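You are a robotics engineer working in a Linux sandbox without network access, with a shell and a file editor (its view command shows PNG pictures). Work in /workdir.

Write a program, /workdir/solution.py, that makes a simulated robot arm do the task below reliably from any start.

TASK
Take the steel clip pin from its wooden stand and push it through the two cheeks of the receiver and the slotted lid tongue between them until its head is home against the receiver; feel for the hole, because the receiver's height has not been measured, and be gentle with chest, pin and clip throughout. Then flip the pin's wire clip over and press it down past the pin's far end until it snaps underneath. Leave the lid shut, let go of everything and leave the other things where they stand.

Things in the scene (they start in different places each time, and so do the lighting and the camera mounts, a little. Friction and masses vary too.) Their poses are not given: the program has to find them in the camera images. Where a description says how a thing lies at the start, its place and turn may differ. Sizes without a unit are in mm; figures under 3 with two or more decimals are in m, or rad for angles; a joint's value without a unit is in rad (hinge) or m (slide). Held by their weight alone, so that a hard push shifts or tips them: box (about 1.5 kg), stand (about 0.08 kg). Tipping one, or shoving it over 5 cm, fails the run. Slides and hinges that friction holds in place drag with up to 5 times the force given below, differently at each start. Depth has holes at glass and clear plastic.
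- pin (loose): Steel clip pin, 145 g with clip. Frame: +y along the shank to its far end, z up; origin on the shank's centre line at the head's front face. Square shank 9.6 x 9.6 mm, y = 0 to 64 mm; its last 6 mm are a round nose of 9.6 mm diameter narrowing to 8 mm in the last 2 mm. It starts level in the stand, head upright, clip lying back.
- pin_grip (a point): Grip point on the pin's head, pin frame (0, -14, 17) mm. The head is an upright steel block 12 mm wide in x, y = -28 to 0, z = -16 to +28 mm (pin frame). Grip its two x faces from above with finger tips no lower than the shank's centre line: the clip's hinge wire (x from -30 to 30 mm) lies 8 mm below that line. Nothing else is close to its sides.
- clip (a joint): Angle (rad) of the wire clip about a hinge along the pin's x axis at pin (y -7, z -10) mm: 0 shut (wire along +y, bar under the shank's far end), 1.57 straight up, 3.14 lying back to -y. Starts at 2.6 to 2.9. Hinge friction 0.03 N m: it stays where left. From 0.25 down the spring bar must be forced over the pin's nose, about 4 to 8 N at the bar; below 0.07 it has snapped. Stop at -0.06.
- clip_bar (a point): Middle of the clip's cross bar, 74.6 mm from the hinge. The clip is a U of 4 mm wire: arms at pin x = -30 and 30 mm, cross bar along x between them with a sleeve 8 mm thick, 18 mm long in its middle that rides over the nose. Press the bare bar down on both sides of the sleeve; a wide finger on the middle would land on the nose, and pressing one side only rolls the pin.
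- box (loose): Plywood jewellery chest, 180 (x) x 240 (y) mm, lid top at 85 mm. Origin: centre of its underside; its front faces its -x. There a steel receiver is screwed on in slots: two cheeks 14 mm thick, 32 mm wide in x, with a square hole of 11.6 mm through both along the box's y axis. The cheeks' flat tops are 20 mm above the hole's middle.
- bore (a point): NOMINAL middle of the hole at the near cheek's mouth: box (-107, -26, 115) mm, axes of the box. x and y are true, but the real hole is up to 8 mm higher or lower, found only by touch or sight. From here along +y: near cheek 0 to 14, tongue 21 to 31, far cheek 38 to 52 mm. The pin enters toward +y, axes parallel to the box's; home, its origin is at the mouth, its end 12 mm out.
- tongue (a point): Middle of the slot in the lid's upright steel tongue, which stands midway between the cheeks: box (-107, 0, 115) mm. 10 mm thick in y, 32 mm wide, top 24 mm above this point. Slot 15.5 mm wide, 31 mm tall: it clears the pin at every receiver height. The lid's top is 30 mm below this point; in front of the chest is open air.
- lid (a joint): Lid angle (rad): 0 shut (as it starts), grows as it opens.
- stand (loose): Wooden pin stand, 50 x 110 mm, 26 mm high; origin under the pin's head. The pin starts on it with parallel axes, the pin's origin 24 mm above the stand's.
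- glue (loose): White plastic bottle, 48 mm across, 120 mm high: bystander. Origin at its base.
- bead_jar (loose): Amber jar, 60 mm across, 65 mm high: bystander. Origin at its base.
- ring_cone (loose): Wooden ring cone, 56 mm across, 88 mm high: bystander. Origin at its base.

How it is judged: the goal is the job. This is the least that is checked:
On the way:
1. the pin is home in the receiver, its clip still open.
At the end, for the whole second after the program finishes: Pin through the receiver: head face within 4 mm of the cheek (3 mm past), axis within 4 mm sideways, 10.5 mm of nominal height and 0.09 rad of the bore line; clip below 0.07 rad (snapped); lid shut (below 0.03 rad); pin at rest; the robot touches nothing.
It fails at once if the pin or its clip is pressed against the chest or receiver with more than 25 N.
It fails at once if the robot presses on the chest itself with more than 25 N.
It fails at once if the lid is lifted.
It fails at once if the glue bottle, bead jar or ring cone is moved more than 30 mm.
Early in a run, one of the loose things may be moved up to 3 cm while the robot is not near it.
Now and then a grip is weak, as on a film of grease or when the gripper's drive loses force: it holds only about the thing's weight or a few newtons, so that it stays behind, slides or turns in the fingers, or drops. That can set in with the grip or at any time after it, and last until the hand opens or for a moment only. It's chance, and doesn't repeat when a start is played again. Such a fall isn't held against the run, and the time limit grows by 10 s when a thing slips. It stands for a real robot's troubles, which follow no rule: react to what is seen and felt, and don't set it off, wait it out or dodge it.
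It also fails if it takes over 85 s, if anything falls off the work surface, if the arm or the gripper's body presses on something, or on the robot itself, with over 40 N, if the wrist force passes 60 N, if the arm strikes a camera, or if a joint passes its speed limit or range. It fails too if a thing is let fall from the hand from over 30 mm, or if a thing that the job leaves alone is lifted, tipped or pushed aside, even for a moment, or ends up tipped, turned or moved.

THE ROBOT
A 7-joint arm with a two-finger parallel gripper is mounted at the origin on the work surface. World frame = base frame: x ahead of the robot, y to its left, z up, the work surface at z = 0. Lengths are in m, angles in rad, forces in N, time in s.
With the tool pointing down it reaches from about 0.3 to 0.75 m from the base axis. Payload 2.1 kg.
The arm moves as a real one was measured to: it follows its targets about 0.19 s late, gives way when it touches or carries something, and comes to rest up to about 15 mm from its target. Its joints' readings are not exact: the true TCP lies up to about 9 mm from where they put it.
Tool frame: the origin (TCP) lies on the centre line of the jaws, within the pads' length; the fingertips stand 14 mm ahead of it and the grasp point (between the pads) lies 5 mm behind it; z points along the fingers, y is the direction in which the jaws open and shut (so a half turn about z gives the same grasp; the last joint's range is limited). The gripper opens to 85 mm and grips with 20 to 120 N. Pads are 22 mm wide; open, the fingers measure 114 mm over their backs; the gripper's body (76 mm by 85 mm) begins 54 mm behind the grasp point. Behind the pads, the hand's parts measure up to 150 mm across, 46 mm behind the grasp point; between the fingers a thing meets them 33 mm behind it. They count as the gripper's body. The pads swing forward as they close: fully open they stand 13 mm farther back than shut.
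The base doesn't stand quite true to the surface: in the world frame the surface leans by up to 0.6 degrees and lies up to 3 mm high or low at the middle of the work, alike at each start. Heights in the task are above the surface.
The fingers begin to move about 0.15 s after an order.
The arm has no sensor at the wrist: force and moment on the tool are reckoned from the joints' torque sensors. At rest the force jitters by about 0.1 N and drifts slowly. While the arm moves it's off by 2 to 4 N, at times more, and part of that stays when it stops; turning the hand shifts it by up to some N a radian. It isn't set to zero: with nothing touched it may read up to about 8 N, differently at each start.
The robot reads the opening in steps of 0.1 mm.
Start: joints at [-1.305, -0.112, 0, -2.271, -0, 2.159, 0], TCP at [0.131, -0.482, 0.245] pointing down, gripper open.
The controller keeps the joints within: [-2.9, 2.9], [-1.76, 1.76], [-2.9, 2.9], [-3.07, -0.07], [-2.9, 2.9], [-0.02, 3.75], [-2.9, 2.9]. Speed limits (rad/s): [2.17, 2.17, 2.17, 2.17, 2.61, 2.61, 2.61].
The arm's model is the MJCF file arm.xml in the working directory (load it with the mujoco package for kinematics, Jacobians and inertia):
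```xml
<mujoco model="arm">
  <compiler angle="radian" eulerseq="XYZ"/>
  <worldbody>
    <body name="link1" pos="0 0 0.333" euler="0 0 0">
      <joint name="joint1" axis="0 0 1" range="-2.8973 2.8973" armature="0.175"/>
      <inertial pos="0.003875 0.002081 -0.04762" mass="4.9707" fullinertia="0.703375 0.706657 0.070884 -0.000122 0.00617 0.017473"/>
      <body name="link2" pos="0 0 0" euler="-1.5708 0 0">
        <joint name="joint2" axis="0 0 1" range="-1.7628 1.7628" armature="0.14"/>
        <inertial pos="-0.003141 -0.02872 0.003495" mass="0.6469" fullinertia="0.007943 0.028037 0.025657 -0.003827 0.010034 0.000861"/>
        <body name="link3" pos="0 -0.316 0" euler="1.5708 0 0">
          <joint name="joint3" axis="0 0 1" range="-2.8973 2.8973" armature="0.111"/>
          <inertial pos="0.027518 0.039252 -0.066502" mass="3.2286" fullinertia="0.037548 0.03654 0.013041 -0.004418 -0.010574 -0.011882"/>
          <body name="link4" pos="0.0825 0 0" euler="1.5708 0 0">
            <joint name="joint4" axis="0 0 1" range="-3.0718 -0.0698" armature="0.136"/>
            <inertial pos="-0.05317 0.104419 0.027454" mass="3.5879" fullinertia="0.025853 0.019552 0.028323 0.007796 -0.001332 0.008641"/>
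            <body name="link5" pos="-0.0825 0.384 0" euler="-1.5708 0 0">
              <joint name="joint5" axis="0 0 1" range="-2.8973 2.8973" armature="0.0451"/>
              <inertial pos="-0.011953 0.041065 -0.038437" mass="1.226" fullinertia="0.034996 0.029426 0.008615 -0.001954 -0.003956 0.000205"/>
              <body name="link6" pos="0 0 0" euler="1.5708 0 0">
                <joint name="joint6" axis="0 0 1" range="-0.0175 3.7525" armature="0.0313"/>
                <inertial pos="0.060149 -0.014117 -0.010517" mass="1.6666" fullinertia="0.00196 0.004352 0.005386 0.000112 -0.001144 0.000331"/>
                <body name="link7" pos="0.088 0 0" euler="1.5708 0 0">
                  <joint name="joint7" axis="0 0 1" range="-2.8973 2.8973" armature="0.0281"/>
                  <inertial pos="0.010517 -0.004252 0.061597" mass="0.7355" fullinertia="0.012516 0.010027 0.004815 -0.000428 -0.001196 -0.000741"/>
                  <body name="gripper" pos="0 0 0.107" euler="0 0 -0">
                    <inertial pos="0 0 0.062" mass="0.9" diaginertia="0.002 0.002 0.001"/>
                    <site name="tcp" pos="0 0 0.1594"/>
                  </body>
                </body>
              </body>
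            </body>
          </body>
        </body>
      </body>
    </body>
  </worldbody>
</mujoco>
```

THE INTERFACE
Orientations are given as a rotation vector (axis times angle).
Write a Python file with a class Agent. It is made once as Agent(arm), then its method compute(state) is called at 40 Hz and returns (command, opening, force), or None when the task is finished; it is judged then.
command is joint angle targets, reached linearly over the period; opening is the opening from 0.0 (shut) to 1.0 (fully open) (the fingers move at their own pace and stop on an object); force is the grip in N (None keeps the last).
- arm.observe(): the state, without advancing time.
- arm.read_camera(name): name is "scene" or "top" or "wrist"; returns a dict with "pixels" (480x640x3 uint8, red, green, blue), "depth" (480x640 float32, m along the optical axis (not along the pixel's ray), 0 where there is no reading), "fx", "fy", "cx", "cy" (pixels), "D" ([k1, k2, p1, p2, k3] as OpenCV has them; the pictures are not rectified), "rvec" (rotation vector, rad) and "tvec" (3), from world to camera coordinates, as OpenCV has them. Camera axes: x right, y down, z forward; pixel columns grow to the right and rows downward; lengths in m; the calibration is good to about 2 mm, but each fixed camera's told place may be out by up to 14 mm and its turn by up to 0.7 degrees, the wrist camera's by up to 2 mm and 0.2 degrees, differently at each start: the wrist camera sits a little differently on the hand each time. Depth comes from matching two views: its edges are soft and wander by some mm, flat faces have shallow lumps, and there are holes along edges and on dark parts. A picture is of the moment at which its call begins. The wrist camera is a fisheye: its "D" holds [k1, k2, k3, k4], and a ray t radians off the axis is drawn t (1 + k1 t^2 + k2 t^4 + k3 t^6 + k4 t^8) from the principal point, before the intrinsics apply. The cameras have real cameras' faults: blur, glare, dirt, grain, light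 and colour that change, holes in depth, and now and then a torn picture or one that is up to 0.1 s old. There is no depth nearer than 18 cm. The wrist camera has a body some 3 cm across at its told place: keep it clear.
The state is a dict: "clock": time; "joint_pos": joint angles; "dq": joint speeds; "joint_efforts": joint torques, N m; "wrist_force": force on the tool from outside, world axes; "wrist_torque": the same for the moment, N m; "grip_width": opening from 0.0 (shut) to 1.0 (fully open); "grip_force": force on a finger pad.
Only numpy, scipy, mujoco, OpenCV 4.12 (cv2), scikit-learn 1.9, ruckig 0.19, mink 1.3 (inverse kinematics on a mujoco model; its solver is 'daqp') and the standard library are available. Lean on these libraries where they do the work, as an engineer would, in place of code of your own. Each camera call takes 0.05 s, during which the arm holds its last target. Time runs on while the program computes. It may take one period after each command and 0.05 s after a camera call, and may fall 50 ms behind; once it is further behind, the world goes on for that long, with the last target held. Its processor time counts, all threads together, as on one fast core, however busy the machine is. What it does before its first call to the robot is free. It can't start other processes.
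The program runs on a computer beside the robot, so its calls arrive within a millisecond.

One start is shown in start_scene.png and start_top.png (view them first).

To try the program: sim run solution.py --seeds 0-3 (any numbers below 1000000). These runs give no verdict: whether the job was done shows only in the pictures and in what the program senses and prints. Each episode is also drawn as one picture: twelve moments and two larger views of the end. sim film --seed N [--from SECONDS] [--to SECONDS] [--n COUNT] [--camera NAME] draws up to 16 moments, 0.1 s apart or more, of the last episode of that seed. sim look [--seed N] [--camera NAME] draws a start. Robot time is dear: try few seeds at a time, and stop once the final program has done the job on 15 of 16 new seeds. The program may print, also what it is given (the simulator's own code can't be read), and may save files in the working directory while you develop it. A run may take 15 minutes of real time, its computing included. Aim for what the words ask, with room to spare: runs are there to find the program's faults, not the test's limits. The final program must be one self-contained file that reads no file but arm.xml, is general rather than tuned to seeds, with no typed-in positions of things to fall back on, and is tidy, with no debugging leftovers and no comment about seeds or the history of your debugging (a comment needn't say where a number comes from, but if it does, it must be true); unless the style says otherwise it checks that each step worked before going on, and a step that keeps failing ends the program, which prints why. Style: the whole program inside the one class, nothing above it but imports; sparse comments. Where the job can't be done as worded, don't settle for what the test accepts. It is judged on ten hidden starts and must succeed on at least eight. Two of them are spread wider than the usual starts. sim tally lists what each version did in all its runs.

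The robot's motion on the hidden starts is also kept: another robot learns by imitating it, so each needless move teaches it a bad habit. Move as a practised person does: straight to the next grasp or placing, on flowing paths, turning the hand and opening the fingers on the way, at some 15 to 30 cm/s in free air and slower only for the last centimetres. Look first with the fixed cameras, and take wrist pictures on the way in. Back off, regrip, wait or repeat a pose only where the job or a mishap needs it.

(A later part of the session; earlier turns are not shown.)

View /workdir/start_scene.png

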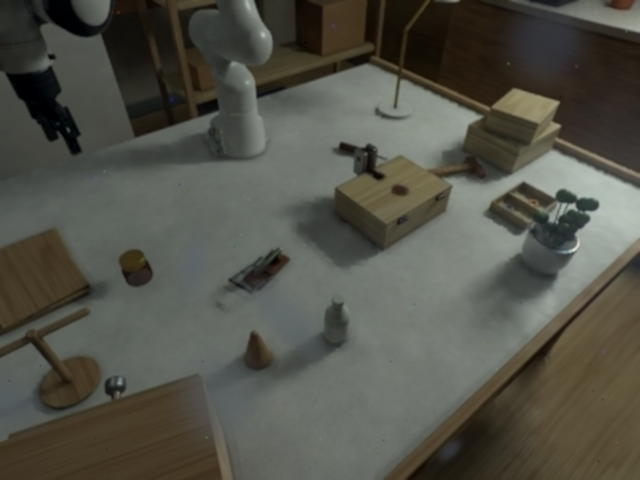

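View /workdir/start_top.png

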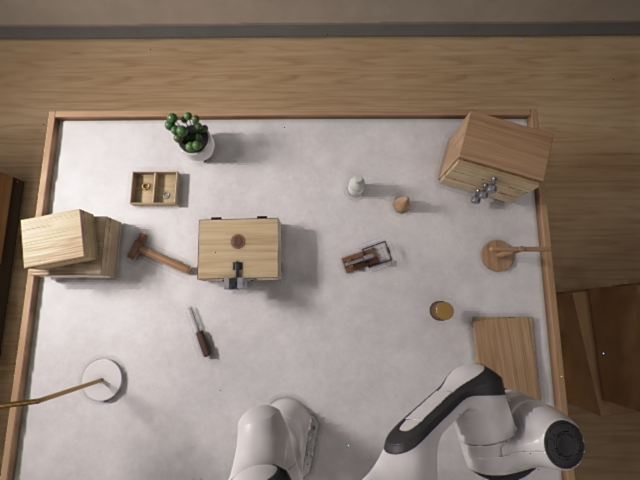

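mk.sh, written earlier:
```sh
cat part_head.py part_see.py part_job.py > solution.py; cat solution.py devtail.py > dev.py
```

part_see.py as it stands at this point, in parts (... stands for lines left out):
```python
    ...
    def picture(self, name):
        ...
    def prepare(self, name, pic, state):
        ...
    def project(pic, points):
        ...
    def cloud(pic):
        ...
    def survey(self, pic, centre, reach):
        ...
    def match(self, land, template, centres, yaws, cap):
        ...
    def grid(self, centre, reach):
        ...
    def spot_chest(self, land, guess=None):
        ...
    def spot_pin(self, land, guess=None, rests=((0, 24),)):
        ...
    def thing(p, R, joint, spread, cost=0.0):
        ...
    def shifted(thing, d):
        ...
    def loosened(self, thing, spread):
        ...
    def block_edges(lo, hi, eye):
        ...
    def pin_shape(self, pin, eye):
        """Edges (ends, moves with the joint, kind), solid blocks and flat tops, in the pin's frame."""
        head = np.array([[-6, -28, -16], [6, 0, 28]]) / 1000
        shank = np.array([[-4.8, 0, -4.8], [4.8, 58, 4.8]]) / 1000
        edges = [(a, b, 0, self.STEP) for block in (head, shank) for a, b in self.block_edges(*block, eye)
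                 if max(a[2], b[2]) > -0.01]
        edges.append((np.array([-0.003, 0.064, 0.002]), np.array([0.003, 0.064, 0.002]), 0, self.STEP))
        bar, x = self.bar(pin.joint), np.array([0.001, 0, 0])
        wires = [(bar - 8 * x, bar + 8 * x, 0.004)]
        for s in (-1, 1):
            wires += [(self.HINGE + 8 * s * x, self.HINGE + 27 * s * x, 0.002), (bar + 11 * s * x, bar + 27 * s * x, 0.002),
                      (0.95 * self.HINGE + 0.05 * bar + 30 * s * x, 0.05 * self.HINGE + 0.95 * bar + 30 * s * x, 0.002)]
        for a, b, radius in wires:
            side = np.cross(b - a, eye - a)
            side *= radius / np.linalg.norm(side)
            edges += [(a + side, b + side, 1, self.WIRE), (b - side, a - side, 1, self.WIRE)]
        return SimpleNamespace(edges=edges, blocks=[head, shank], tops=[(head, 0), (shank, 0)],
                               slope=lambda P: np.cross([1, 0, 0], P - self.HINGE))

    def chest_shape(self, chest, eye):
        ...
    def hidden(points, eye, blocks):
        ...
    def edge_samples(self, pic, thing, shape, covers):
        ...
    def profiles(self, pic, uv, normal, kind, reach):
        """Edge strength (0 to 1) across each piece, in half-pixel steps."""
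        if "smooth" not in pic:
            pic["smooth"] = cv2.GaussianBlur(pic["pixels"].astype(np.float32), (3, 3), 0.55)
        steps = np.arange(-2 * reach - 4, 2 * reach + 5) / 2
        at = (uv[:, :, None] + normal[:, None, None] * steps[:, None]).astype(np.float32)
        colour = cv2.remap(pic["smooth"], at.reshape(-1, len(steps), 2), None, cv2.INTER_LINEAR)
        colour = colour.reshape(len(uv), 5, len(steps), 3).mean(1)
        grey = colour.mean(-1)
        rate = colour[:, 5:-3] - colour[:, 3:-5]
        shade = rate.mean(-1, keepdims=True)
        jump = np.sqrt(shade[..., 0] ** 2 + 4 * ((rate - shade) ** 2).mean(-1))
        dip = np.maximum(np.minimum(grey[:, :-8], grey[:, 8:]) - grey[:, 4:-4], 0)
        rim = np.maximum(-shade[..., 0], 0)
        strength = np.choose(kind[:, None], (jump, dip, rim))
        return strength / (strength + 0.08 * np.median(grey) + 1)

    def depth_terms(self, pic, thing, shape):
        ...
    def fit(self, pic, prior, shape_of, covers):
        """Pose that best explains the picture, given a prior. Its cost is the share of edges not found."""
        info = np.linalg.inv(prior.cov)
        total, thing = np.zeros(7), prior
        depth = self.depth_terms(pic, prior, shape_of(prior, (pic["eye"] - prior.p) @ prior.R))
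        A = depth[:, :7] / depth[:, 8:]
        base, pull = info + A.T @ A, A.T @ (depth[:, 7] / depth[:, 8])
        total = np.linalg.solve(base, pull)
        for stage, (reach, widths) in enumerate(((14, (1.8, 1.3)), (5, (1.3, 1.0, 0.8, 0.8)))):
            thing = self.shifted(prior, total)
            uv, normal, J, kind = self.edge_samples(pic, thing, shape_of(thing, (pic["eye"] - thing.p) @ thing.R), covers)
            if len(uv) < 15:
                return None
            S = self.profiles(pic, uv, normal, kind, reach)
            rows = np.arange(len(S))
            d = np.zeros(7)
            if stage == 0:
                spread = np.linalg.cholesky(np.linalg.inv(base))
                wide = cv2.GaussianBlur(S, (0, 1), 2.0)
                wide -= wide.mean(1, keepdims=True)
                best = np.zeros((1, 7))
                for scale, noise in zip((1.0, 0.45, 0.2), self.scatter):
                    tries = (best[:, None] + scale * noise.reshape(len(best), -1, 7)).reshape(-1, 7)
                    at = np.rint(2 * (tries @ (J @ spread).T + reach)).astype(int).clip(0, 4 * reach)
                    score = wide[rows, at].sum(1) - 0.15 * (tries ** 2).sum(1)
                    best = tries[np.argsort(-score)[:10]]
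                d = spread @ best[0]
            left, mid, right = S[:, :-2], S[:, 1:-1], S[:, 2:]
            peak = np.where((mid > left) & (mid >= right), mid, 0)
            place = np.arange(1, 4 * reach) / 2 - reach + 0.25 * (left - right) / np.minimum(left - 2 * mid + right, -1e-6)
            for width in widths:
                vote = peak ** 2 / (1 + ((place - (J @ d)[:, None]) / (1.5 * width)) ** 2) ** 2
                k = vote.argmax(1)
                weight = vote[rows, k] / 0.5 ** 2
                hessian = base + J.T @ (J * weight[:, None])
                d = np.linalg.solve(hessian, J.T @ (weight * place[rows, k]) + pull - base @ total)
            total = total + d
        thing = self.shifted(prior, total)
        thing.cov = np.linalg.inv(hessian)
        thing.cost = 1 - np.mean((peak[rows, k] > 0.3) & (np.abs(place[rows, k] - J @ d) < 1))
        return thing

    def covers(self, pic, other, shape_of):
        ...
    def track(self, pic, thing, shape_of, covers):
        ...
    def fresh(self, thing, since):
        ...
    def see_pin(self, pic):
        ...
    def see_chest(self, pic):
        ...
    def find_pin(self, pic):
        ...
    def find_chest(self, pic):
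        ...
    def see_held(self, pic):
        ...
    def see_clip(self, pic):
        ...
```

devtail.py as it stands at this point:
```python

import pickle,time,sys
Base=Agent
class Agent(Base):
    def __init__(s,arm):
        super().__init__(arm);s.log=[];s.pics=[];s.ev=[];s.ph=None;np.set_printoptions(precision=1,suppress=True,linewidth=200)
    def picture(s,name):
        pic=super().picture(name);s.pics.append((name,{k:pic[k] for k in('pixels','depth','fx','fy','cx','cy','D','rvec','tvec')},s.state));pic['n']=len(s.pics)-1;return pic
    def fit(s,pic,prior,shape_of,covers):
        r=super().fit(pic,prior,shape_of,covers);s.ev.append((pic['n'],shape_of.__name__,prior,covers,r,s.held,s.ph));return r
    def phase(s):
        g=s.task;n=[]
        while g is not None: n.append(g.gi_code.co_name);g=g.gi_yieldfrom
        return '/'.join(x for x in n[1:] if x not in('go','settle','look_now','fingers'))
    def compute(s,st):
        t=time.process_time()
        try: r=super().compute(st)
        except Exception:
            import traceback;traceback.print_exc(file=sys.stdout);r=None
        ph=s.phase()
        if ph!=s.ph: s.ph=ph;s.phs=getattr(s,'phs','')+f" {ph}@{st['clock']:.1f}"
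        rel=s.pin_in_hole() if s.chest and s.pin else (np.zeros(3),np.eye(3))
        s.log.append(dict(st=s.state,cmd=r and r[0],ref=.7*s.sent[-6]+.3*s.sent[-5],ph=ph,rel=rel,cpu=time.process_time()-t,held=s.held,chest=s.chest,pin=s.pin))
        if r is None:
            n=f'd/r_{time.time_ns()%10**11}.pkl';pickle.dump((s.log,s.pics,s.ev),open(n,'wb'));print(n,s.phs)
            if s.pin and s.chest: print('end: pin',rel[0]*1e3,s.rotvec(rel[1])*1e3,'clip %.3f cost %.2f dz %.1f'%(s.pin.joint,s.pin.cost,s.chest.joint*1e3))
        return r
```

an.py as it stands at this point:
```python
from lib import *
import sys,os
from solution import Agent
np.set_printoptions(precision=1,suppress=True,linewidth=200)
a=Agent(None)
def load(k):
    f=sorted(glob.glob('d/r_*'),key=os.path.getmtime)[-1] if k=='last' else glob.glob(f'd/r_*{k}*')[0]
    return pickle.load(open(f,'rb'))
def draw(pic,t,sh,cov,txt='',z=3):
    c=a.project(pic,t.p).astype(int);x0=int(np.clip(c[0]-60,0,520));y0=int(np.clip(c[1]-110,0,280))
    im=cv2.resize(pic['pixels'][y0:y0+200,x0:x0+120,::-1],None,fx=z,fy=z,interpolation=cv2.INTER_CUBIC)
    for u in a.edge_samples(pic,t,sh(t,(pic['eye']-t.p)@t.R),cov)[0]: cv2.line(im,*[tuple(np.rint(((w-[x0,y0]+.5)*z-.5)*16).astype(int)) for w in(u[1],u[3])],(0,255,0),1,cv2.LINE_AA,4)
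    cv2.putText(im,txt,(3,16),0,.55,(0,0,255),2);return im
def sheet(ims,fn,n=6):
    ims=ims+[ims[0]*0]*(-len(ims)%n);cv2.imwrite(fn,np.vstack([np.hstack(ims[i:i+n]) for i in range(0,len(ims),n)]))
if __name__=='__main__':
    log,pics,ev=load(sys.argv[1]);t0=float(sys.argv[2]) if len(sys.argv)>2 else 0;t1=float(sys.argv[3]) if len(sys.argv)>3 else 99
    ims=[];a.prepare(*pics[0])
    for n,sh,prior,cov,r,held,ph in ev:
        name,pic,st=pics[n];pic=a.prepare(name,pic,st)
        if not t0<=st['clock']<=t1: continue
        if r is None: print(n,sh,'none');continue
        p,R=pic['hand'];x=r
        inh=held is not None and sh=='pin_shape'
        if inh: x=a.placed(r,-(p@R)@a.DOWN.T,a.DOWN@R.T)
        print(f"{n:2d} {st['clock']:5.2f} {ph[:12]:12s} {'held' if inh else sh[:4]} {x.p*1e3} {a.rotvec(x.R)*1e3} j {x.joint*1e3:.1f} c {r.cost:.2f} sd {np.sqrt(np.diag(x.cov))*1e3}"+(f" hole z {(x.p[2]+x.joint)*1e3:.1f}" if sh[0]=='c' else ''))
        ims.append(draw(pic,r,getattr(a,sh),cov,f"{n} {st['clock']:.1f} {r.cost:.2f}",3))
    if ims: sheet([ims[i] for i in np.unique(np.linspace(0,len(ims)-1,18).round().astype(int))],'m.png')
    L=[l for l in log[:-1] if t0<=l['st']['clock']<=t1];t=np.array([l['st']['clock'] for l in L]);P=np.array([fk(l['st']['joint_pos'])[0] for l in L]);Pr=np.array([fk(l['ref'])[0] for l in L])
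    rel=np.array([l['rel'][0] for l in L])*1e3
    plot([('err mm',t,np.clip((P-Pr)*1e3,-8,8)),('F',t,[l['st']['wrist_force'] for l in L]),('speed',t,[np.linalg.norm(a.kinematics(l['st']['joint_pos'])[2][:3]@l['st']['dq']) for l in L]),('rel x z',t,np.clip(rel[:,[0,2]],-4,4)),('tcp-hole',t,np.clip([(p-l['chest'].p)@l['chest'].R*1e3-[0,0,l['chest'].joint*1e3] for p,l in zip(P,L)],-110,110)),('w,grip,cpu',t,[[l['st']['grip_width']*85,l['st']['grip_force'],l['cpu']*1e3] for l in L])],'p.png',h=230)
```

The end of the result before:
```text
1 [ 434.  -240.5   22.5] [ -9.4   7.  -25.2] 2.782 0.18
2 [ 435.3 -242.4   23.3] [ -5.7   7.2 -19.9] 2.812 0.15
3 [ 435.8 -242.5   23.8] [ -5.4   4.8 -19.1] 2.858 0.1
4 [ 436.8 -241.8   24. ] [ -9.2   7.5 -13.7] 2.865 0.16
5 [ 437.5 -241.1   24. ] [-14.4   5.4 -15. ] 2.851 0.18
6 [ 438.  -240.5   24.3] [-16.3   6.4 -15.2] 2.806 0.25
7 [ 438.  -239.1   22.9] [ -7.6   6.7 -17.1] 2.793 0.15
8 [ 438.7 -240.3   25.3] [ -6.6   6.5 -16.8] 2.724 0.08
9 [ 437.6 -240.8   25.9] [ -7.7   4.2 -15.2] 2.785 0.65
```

```bash
cd /workdir; sed -i 's/rim = np.maximum(-shade/rim = np.maximum(shade/' part_see.py; sh mk.sh; python - <<'E'
from an import *
log,pics,ev=load('last');a.prepare(*pics[7]);a.state=pics[7][2];ims=[]
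for n,sh,prior,cov,r,held,ph in ev[:7]:
    pic=a.prepare(*pics[n]);c=a.covers(pic,log[-1]['chest'],a.chest_shape);x=a.fit(pic,a.loosened(ev[2][4],[.002,.002,.002,.003,.003,.01,.05]),a.pin_shape,c);print(n,x.p*1e3,a.rotvec(x.R)*1e3,round(x.joint,3),round(x.cost,2));ims.append(draw(pic,x,a.pin_shape,c,'',5))
sheet([ims[2],ims[4],ims[6]],'m.png',3)
E
```

View /workdir/m.png

```text
1 [ 435.1 -238.7   22.4] [-4.8  4.  -5.9] 2.682 0.53
2 [ 433.5 -240.3   23.8] [ -5.1  11.  -51.8] 2.805 0.58
3 [ 434.2 -240.    23.6] [ -3.4  10.4 -58.5] 2.879 0.57
4 [ 436.7 -239.8   23.2] [ -5.2   7.3 -18.4] 2.918 0.53
5 [ 437.4 -239.3   23.1] [ -5.4   7.2 -18.2] 2.899 0.44
6 [ 438.  -240.2   22.1] [-15.5   4.7 -13. ] 2.789 0.27
7 [ 437.9 -240.1   23.1] [-10.4   7.8 -21.7] 2.793 0.37
```

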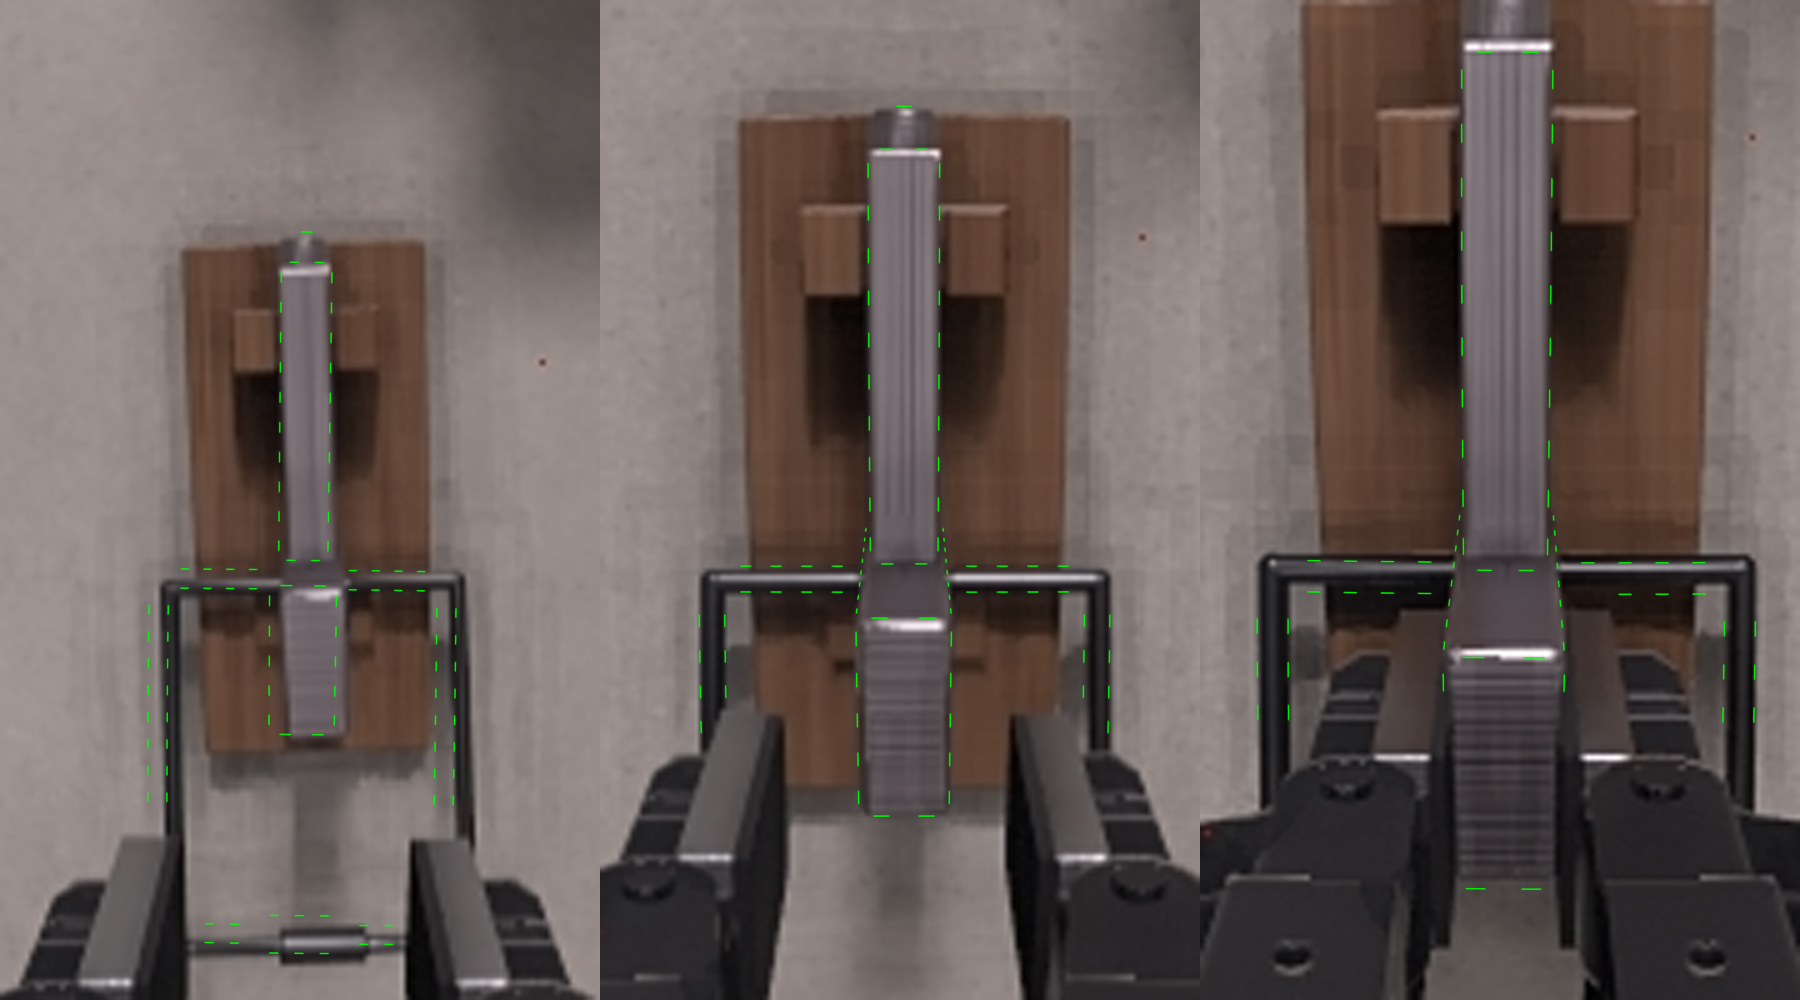

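```bash
cd /workdir; python - <<'E'
s=open('part_see.py').read()
def rep(a,b):
    global s
    assert a in s,a
    s=s.replace(a,b)
rep("rim = np.maximum(shade","rim = np.maximum(-shade")
rep('''        wires = [(bar - 8 * x, bar + 8 * x, 0.004)]
        for s in (-1, 1):
            wires += [(self.HINGE + 8 * s * x, self.HINGE + 27 * s * x, 0.002), (bar + 11 * s * x, bar + 27 * s * x, 0.002),
                      (0.95 * self.HINGE + 0.05 * bar + 30 * s * x, 0.05 * self.HINGE + 0.95 * bar + 30 * s * x, 0.002)]
        for a, b, radius in wires:''','''        inset = 0.04 * (bar - self.HINGE)
        wires = [(bar - 8 * x, bar + 8 * x, 0.004, self.WIRE)]
        for out in (x, -x):
            wires += [(self.HINGE + 8 * out, self.HINGE + 29 * out, 0.002, self.STEP),
                      (self.HINGE + inset + 30 * out, bar - inset + 30 * out, 0.002, self.WIRE),
                      (bar + 11 * out, bar + 27 * out, 0.002, self.WIRE)]
        for a, b, radius, kind in wires:''')
rep("1, self.WIRE), (b - side, a - side, 1, self.WIRE)]","1, kind), (b - side, a - side, 1, kind)]")
rep("vote[rows, k] / 0.5 ** 2","vote[rows, k] / 0.7 ** 2")
open('part_see.py','w').write(s)
E
sh mk.sh; rm d/r_*; sim run dev.py --seeds 0-2; sim run dev.py --seeds 4-6
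```

```text
seed 0: stopped at 29.55 s: the program stopped with an error, or used up its computing time (29.55 s)
  peaks (forces smoothed over 0.04 s; joint_speed as a share of its limit): {'wrist_N': 5.84, 'joint_speed': 0.74}
  printed:
    Traceback (most recent call last):
      File "/workdir/dev.py", line 1020, in compute
        n=f'd/r_{time.time_ns()%10**11}.pkl';pickle.dump((s.log,s.pics,s.ev),open(n,'wb'));print(n,s.phs)
                                             ~~~~~~~~~~~^^^^^^^^^^^^^^^^^^^^^^^^^^^^^^^^^^
    OSError: [Errno 27] File too large
seed 1: stopped at 25.05 s: the program stopped with an error, or used up its computing time (25.05 s, 0.07 s of it while the program computed)
  peaks (forces smoothed over 0.04 s; joint_speed as a share of its limit): {'wrist_N': 4.97, 'joint_speed': 0.41}
  printed:
    Traceback (most recent call last):
      File "/workdir/dev.py", line 1020, in compute
        n=f'd/r_{time.time_ns()%10**11}.pkl';pickle.dump((s.log,s.pics,s.ev),open(n,'wb'));print(n,s.phs)
                                             ~~~~~~~~~~~^^^^^^^^^^^^^^^^^^^^^^^^^^^^^^^^^^
    OSError: [Errno 27] File too large
seed 2: stopped at 19.51 s: the program stopped with an error, or used up its computing time (19.51 s, 0.06 s of it while the program computed)
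  peaks (forces smoothed over 0.04 s; joint_speed as a share of its limit): {'wrist_N': 4.34, 'joint_speed': 0.72}
  printed:
    Traceback (most recent call last):
      File "/workdir/dev.py", line 1020, in compute
        n=f'd/r_{time.time_ns()%10**11}.pkl';pickle.dump((s.log,s.pics,s.ev),open(n,'wb'));print(n,s.phs)
                                             ~~~~~~~~~~~^^^^^^^^^^^^^^^^^^^^^^^^^^^^^^^^^^
    OSError: [Errno 27] File too large
seed 0 drawn, picture: /workdir/pics/film_21_0.png
seed 1 drawn, picture: /workdir/pics/film_21_1.png
seed 2 drawn, picture: /workdir/pics/film_21_2.png
3 run
seed 4: ran (20.09 s, 0.12 s of it while the program computed)
  peaks (forces smoothed over 0.04 s; joint_speed as a share of its limit): {'wrist_N': 4.89, 'joint_speed': 0.64}
  printed:
    d/r_88114966615.pkl  first_look@0.0 approach@0.2 seat/grasp@2.7 seat/carry@4.1 seat/insert@7.0 seat/release@10.4 seat/check_seated@10.8 flip@11.1 snap@14.8 inspect@18.0 @18.7
    end: pin [-0.4 -0.6 -1.6] [15.5 -4.   3.3] clip -0.085 cost 0.05 dz 1.8
seed 5: stopped at 19.22 s: the program stopped with an error, or used up its computing time (19.22 s)
  peaks (forces smoothed over 0.04 s; joint_speed as a share of its limit): {'wrist_N': 5.61, 'joint_speed': 0.77}
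  printed:
    Traceback (most recent call last):
      File "/workdir/dev.py", line 1020, in compute
        n=f'd/r_{time.time_ns()%10**11}.pkl';pickle.dump((s.log,s.pics,s.ev),open(n,'wb'));print(n,s.phs)
                                             ~~~~~~~~~~~^^^^^^^^^^^^^^^^^^^^^^^^^^^^^^^^^^
    OSError: [Errno 27] File too large
seed 6: stopped at 37.48 s: the program stopped with an error, or used up its computing time (37.48 s)
  peaks (forces smoothed over 0.04 s; joint_speed as a share of its limit): {'wrist_N': 18.81, 'joint_speed': 0.69}
  printed:
    Traceback (most recent call last):
      File "/workdir/dev.py", line 1020, in compute
        n=f'd/r_{time.time_ns()%10**11}.pkl';pickle.dump((s.log,s.pics,s.ev),open(n,'wb'));print(n,s.phs)
                                             ~~~~~~~~~~~^^^^^^^^^^^^^^^^^^^^^^^^^^^^^^^^^^
    OSError: [Errno 27] File too large
seed 4 drawn, picture: /workdir/pics/film_24_4.png
seed 5 drawn, picture: /workdir/pics/film_24_5.png
seed 6 drawn, picture: /workdir/pics/film_24_6.png
3 run
```

```bash
cd /workdir; ls -la d/r_*; wc -l *.py; python - <<'E'
import pickle,glob,io
for f in sorted(glob.glob('d/r_*')):
    u=pickle._Unpickler(open(f,'rb'))
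    try: u.load();print(f,'whole');continue
    except Exception as e: pass
    st=[x for s in u.metastack+[u.stack] for x in s]
    log=st[0];pics=[x for x in st[1:] if isinstance(x,tuple) and len(x)==3 and isinstance(x[0],str)]
    pickle.dump((log,pics,[]),open(f,'wb'))
    ph=None;o=''
    for l in log:
        if l['ph']!=ph: ph=l['ph'];o+=f" {ph}@{l['st']['clock']:.1f}"
    l=log[-1];print(f,len(pics),o,'\n   ',l['rel'][0]*1e3,l['pin'].joint)
s=open('devtail.py').read()
s=s.replace("s.pics.append((name,{k:pic[k] for k in('pixels','depth','fx','fy','cx','cy','D','rvec','tvec')},s.state))","s.pics.append((name,{k:pic[k] for k in('pixels','depth','fx','fy','cx','cy','D','rvec','tvec')},s.state))")
s=s.replace("pickle.dump((s.log,s.pics,s.ev),open(n,'wb'))","pickle.dump((s.log,len(s.pics),s.ev),open(n,'wb'));[pickle.dump(s.pics[i:i+20],open(n.replace('r_','p_')+str(i),'wb')) for i in range(0,len(s.pics),20)]")
open('devtail.py','w').write(s)
s=open('an.py').read()
s=s.replace("    return pickle.load(open(f,'rb'))","    log,pics,ev=pickle.load(open(f,'rb'))\n    if isinstance(pics,int): pics=[x for i in range(0,pics,20) for x in pickle.load(open(f.replace('r_','p_')+str(i),'rb'))]\n    return log,pics,ev")
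open('an.py','w').write(s)
E
df -h . | tail -1
```

```text
-rw-r--r-- 1 agent agent 67108864 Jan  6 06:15 d/r_3570555691.pkl
-rw-r--r-- 1 agent agent 67108864 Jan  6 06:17 d/r_67113885504.pkl
-rw-r--r-- 1 agent agent 67108864 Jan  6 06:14 d/r_78029831737.pkl
-rw-r--r-- 1 agent agent 65199222 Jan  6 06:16 d/r_88114966615.pkl
-rw-r--r-- 1 agent agent 67108864 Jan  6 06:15 d/r_8902381634.pkl
-rw-r--r-- 1 agent agent 67108864 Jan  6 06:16 d/r_92513199327.pkl
    31 an.py
  1022 dev.py
    27 devtail.py
    13 drop.py
    11 dump.py
    57 explore.py
    17 fake.py
    34 ident.py
    26 lib.py
   231 part_head.py
   382 part_job.py
   382 part_see.py
   995 solution.py
    27 t1.py
    36 tune.py
  3291 total
d/r_3570555691.pkl 30  first_look@0.2 approach@0.2 seat/grasp@2.8 seat/carry@4.2 seat/insert@6.8 seat/insert/feel@7.8 seat/insert@10.8 seat/release@13.4 seat/check_seated@13.8 flip@14.1 snap@17.8 inspect@20.9 clear_above@21.7 seat/grasp@22.3 seat/insert@23.9 seat/release@24.4 seat/check_seated@24.8 @25.1 
    [-0.52580448 -0.27519928 -0.86988933] -0.0564746947086101
d/r_67113885504.pkl 30  first_look@0.1 approach@0.1 seat/grasp@2.4 seat/carry@3.8 seat/insert@7.2 seat/insert/feel@8.2 seat/recover/set_down@16.6 seat/recover/release@19.7 seat/recover/search@20.1 seat/grasp@21.8 seat/carry@23.2 seat/insert@25.6 seat/release@29.0 seat/check_seated@29.4 flip@29.7 snap@33.5 inspect@36.7 @37.5 
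    [-0.73812459 -1.38542313 -1.49023142] -0.11279927490424747
d/r_78029831737.pkl 30  first_look@0.2 approach@0.2 seat/grasp@2.7 seat/carry@4.1 seat/insert@7.8 seat/release@11.2 seat/check_seated@11.6 flip@11.9 snap@15.6 inspect@18.8 @19.5 
    [-0.18670114 -0.1264392  -0.34503957] -0.11270031527459745
d/r_88114966615.pkl whole
d/r_8902381634.pkl 30  first_look@0.1 approach@0.1 seat/grasp@2.7 seat/carry@4.2 seat/insert@7.5 seat/release@10.8 seat/check_seated@11.2 flip@11.5 snap@15.0 inspect@18.2 clear_above@19.0 seat/grasp@19.9 seat/insert@21.9 seat/release@22.1 seat/check_seated@22.6 clear_above@22.8 flip@23.2 snap@25.6 inspect@28.8 @29.6 
    [ 0.83023125 -0.81717394 -0.40077798] -0.07628302936250271
d/r_92513199327.pkl 30  first_look@0.1 approach@0.1 seat/grasp@2.2 seat/carry@3.6 seat/insert@7.5 seat/release@10.9 seat/check_seated@11.3 flip@11.6 snap@15.3 inspect@18.5 @19.2 
    [-0.23884461 -1.59278443 -2.99348963] -0.11580554905910516
/dev/vda        252G  3.0G   79G   4% /
```

```bash
cd /workdir; cat > st.py <<'E'
from an import *
log,pics,ev=load(sys.argv[1]);t0,t1=map(float,sys.argv[2:4]);last={}
for l in log:
    t=l['st']['clock']
    for k in('pin','held','chest'):
        x=l[k]
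        if x is None or last.get(k) is x: continue
        last[k]=x
        if k=='held': x=a.placed(x,np.zeros(3),a.DOWN)
        if t0<=t<=t1: print(f"{t:5.2f} {l['ph'][-12:]:12s} {k:5s} {x.p*1e3} {a.rotvec(x.R)*1e3} j {x.joint*1e3:.1f} c {x.cost:.2f}", f"hole {(x.p[2]+x.joint)*1e3:.1f}" if k=='chest' else '',l['rel'][0]*1e3,a.rotvec(l['rel'][1])*1e3)
E
python st.py 67113885504 0 40;python an.py 67113885504 0 38
```

View /workdir/p.png

```text
 0.10 first_look   pin   [ 516.  -250.9   19.9] [ -0.4  -4.1 518.4] j 2750.0 c 0.13  [ 109.2 -398.1  -91. ] [  0.  -0. 580.]
 0.10 first_look   chest [431.2 153.2 110.9] [  0.8  -4.  -61.6] j 0.0 c 0.29 hole 110.9 [ 109.2 -398.1  -91. ] [  0.  -0. 580.]
 1.82 approach     pin   [ 519.7 -255.2   23.3] [ -6.3   8.5 478.4] j 2750.0 c 0.05  [ 113.2 -402.3  -87.6] [ -6.4  12.4 540. ]
 1.85 approach     pin   [ 521.6 -243.3   22.2] [ -5.3   8.  511. ] j 2945.9 c 0.25  [ 114.3 -390.2  -88.8] [ -5.3  11.9 572.6]
 2.52 seat/grasp   pin   [ 515.3 -251.    23. ] [-10.6   9.9 509.9] j 2925.7 c 0.19  [ 108.5 -398.4  -87.9] [-10.6  13.7 571.5]
 2.77 seat/grasp   pin   [ 515.3 -249.5   24.2] [-10.3  13.6 508.2] j 2915.1 c 0.18  [ 108.4 -396.8  -86.7] [-10.5  17.4 569.8]
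 3.02 seat/grasp   pin   [ 515.4 -248.7   24.4] [ -8.9  12.8 505.5] j 2910.9 c 0.16  [ 108.5 -396.   -86.6] [ -9.1  16.7 567.1]
 3.75 seat/grasp   pin   [ 515.4 -248.7   24.4] [ -8.9  12.8 505.5] j 2910.9 c 0.16  [ 108.5 -396.   -86.6] [ -9.1  16.7 567.1]
 3.83 seat/carry   pin   [ 515.4 -247.2   24.3] [ -9.7  12.6 504.2] j 2910.4 c 0.16  [ 108.4 -394.5  -86.6] [ -9.9  16.4 565.8]
 3.83 seat/carry   held  [  0.5  16.2 -17.5] [-1.2  0.3 -1.4] j 2910.4 c 0.16  [ 108.4 -394.5  -86.6] [ -9.9  16.4 565.8]
 6.10 seat/carry   chest [453.9 144.5 115.7] [-5.7 -0.8 -1.6] j 0.0 c 0.31 hole 115.7 [ -29.6 -141.9   46. ] [  5.5  -1.  -48.3]
 6.12 seat/carry   chest [459.  146.8 115.7] [ -3.5  -0.9 -33.7] j 2.0 c 0.31 hole 117.7 [ -31.1 -141.7   43.8] [  3.5  -0.1 -21. ]
 6.35 seat/carry   chest [460.8 148.7 116. ] [ -6.4  -0.  -41.6] j 0.5 c 0.41 hole 116.5 [ -27.6 -124.5   36.7] [  7.   -5.  -11.7]
 6.60 seat/carry   chest [461.  148.9 116.2] [ -7.2   0.1 -41.8] j 0.1 c 0.37 hole 116.3 [ -12.7 -107.8   20.4] [ 7.6 -2.3 -0.6]
 6.85 seat/carry   chest [461.7 149.3 116.5] [ -8.5  -1.3 -42.4] j -0.1 c 0.33 hole 116.4 [ -2.8 -91.4   4.4] [ 4.8  1.6 -0.9]
 7.10 seat/carry   chest [461.8 149.4 116.6] [ -8.6  -2.2 -42.6] j -0.4 c 0.32 hole 116.2 [ -1.2 -82.2   1.2] [ 2.8  3.3 -0.5]
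 7.58 seat/insert  chest [462.2 149.5 116.7] [ -8.5  -3.1 -43.4] j -0.5 c 0.35 hole 116.2 [ -0.6 -69.7   0. ] [0.8 1.6 0.2]
 8.03 seat/insert  chest [462.4 149.5 116.7] [ -8.5  -3.8 -43.6] j -0.6 c 0.32 hole 116.1 [ -0.3 -64.    0.1] [-0.1  1.  -0.3]
19.68 over/release pin   [373.   26.3  16.7] [ -1.3  -4.7 -48.1] j 2910.4 c 0.16  [ -84.4 -126.1 -100.1] [ 7.3 -0.7 -4.5]
21.15 cover/search pin   [368.8  20.2  17.4] [ -4.6  -1.4 -81.6] j 2750.0 c 0.05  [ -88.3 -132.4  -99.5] [  3.8   2.7 -38. ]
21.23 cover/search pin   [372.1  22.   17.1] [ -2.1 -12.  -49.1] j 2871.6 c 0.08  [ -85.  -130.5  -99.8] [ 6.5 -8.  -5.5]
21.35 cover/search pin   [372.2  22.   17.1] [ -3.1 -11.7 -47.8] j 2873.1 c 0.10  [ -85.  -130.5  -99.8] [ 5.6 -7.8 -4.2]
21.55 cover/search pin   [372.1  22.4  17.1] [ -2.4 -10.6 -47.5] j 2873.7 c 0.09  [ -85.1 -130.   -99.8] [ 6.2 -6.6 -3.9]
21.77 cover/search pin   [372.4  25.4  16.5] [ -4.3 -10.4 -46. ] j 2898.7 c 0.19  [ -84.9 -127.1 -100.3] [ 4.3 -6.5 -2.4]
22.02 seat/grasp   pin   [372.6  24.9  17. ] [ -3.3  -6.9 -43.5] j 2889.4 c 0.07  [ -84.7 -127.6  -99.8] [ 5.3 -3.   0.1]
22.27 seat/grasp   pin   [372.7  25.5  16.8] [ -3.5  -4.9 -42.9] j 2887.6 c 0.06  [ -84.6 -126.9 -100. ] [ 5.  -1.   0.7]
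22.52 seat/grasp   pin   [372.8  25.7  16.7] [ -3.   -3.7 -42.1] j 2883.7 c 0.06  [ -84.5 -126.7 -100.2] [5.5 0.2 1.6]
23.15 seat/grasp   pin   [372.8  25.7  16.7] [ -3.   -3.7 -42.1] j 2883.7 c 0.06  [ -84.5 -126.7 -100.2] [5.5 0.2 1.6]
23.23 seat/carry   pin   [373.2  26.1  16.6] [ -2.4  -5.7 -39.9] j 2882.2 c 0.07  [ -84.1 -126.4 -100.2] [ 6.1 -1.7  3.7]
23.23 seat/carry   held  [  0.3  15.3 -17.4] [ 0.7 -1.8  2.9] j 2882.2 c 0.07  [ -84.1 -126.4 -100.2] [ 6.1 -1.7  3.7]
24.73 seat/carry   chest [453.7 143.2 115.9] [ -6.4  -1.2 -43.6] j 0.0 c 0.31 hole 115.9 [   1.9 -136.3   50.9] [ 0.5 -3.5  0.7]
24.75 seat/carry   chest [460.8 148.5 115.9] [ -8.5   0.4 -44.7] j 8.0 c 0.21 hole 123.9 [  -3.  -140.9   42.4] [ 2.6 -4.8  2.3]
24.98 seat/carry   chest [460.6 148.4 115.9] [-11.8  -0.5 -45. ] j 8.0 c 0.04 hole 123.9 [  -0.  -124.6   32.1] [ 5.7 -0.9  1.4]
25.23 seat/carry   chest [461.3 149.1 116. ] [-14.   -1.5 -45.3] j 7.8 c 0.03 hole 123.8 [  -1.3 -104.2   14.2] [6.3 2.  1.1]
25.48 seat/carry   chest [461.8 149.3 116.3] [-13.5  -2.4 -44.1] j 7.9 c 0.06 hole 124.2 [ -1.7 -87.5   1.5] [ 2.3  3.5 -0.7]
25.93 seat/insert  chest [462.3 149.3 116.5] [-12.   -3.5 -43.7] j 7.9 c 0.12 hole 124.4 [ -1.1 -72.5  -0.2] [-1.2  2.3 -0.4]
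26.40 seat/insert  chest [462.4 149.3 116.6] [-10.7  -4.3 -43.8] j 7.9 c 0.12 hole 124.5 [ -0.3 -65.4   0. ] [-2.1  1.1  0.6]
26.88 seat/insert  chest [462.5 149.3 116.7] [ -9.9  -5.  -44.1] j 7.9 c 0.09 hole 124.6 [ -0.2 -59.   -0.1] [-2.7  0.6  1.3]
26.90 seat/insert  held  [  0.5  15.7 -17.7] [-22.8  -2.4  -0.5] j 2882.7 c 0.08  [ -0.1 -58.3  -0.3] [-26.1  -0.1  -2.1]
27.35 seat/insert  chest [462.8 149.4 116.8] [ -8.1  -5.1 -41.3] j 7.9 c 0.11 hole 124.7 [ -0.6 -47.   -0.2] [-6.8 -0.1 -1.7]
27.80 seat/insert  chest [463.1 149.2 117.1] [ -7.2  -5.3 -44.4] j 8.0 c 0.08 hole 125.1 [ -0.1 -31.   -0.4] [-4.4 -0.9  5. ]
28.27 seat/insert  chest [463.5 149.2 117.4] [ -6.6  -5.4 -45.7] j 8.0 c 0.14 hole 125.4 [ -0.1 -14.6  -0.7] [-3.8 -2.1  2.9]
28.75 seat/insert  chest [463.8 149.1 117.8] [ -6.2  -5.5 -46.7] j 8.0 c 0.10 hole 125.8 [ 0.1 -1.1 -0.7] [-3.3 -3.1  2.6]
28.77 seat/insert  held  [  0.5  15.4 -17.5] [ 4.  -1.6 -0.5] j 2881.3 c 0.13  [ 0.1 -1.  -0.5] [23.5 -2.3  2.7]
29.02 seat/release pin   [464.  149.2 125.4] [  8.9  -5.7 -47. ] j 2881.3 c 0.13  [ 0.2  0.  -0.4] [15.   0.2 -0.3]
29.50 check_seated chest [464.  149.2 117.8] [ -6.1  -5.6 -47.4] j 8.0 c 0.13 hole 125.8 [ 0.1 -0.1 -0.5] [15.   0.3  0.3]
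29.52 check_seated pin   [464.  148.8 124.4] [ 33.7  -6.8 -43.5] j 2879.7 c 0.16  [ 0.1 -0.5 -1.4] [39.9 -0.2  3.7]
29.68 check_seated chest [464.  149.3 117.8] [ -6.1  -6.2 -47.7] j 8.1 c 0.14 hole 125.8 [ 0.  -0.6 -1.5] [39.8  0.4  4.1]
29.70 flip         pin   [464.  148.7 124.1] [ 36.3  -6.1 -43.9] j 2877.4 c 0.08  [ 0.1 -0.7 -1.7] [42.4  1.2  3.7]
30.00 flip         pin   [463.8 148.  124.1] [ 35.7  -5.6 -44.5] j 0.0 c 0.10  [-0.1 -1.4 -1.7] [41.8  1.6  3.1]
30.02 flip         chest [463.9 148.4 117.7] [ -6.   -6.3 -49. ] j 8.0 c 0.12 hole 125.8 [ 0.  -0.5 -1.7] [41.7  1.7  4.4]
37.45 inspect      chest [466.3 147.9 119.6] [ -4.5  -9.7 -49.4] j 8.1 c 0.09 hole 127.6 [-2.4 -0.1 -3.5] [40.1  5.1  4.7]
37.48              pin   [465.4 146.6 126.1] [ 56.1 -11.6 -45. ] j -112.8 c 0.07  [-0.7 -1.4 -1.5] [60.7 -0.4  4.1]
```

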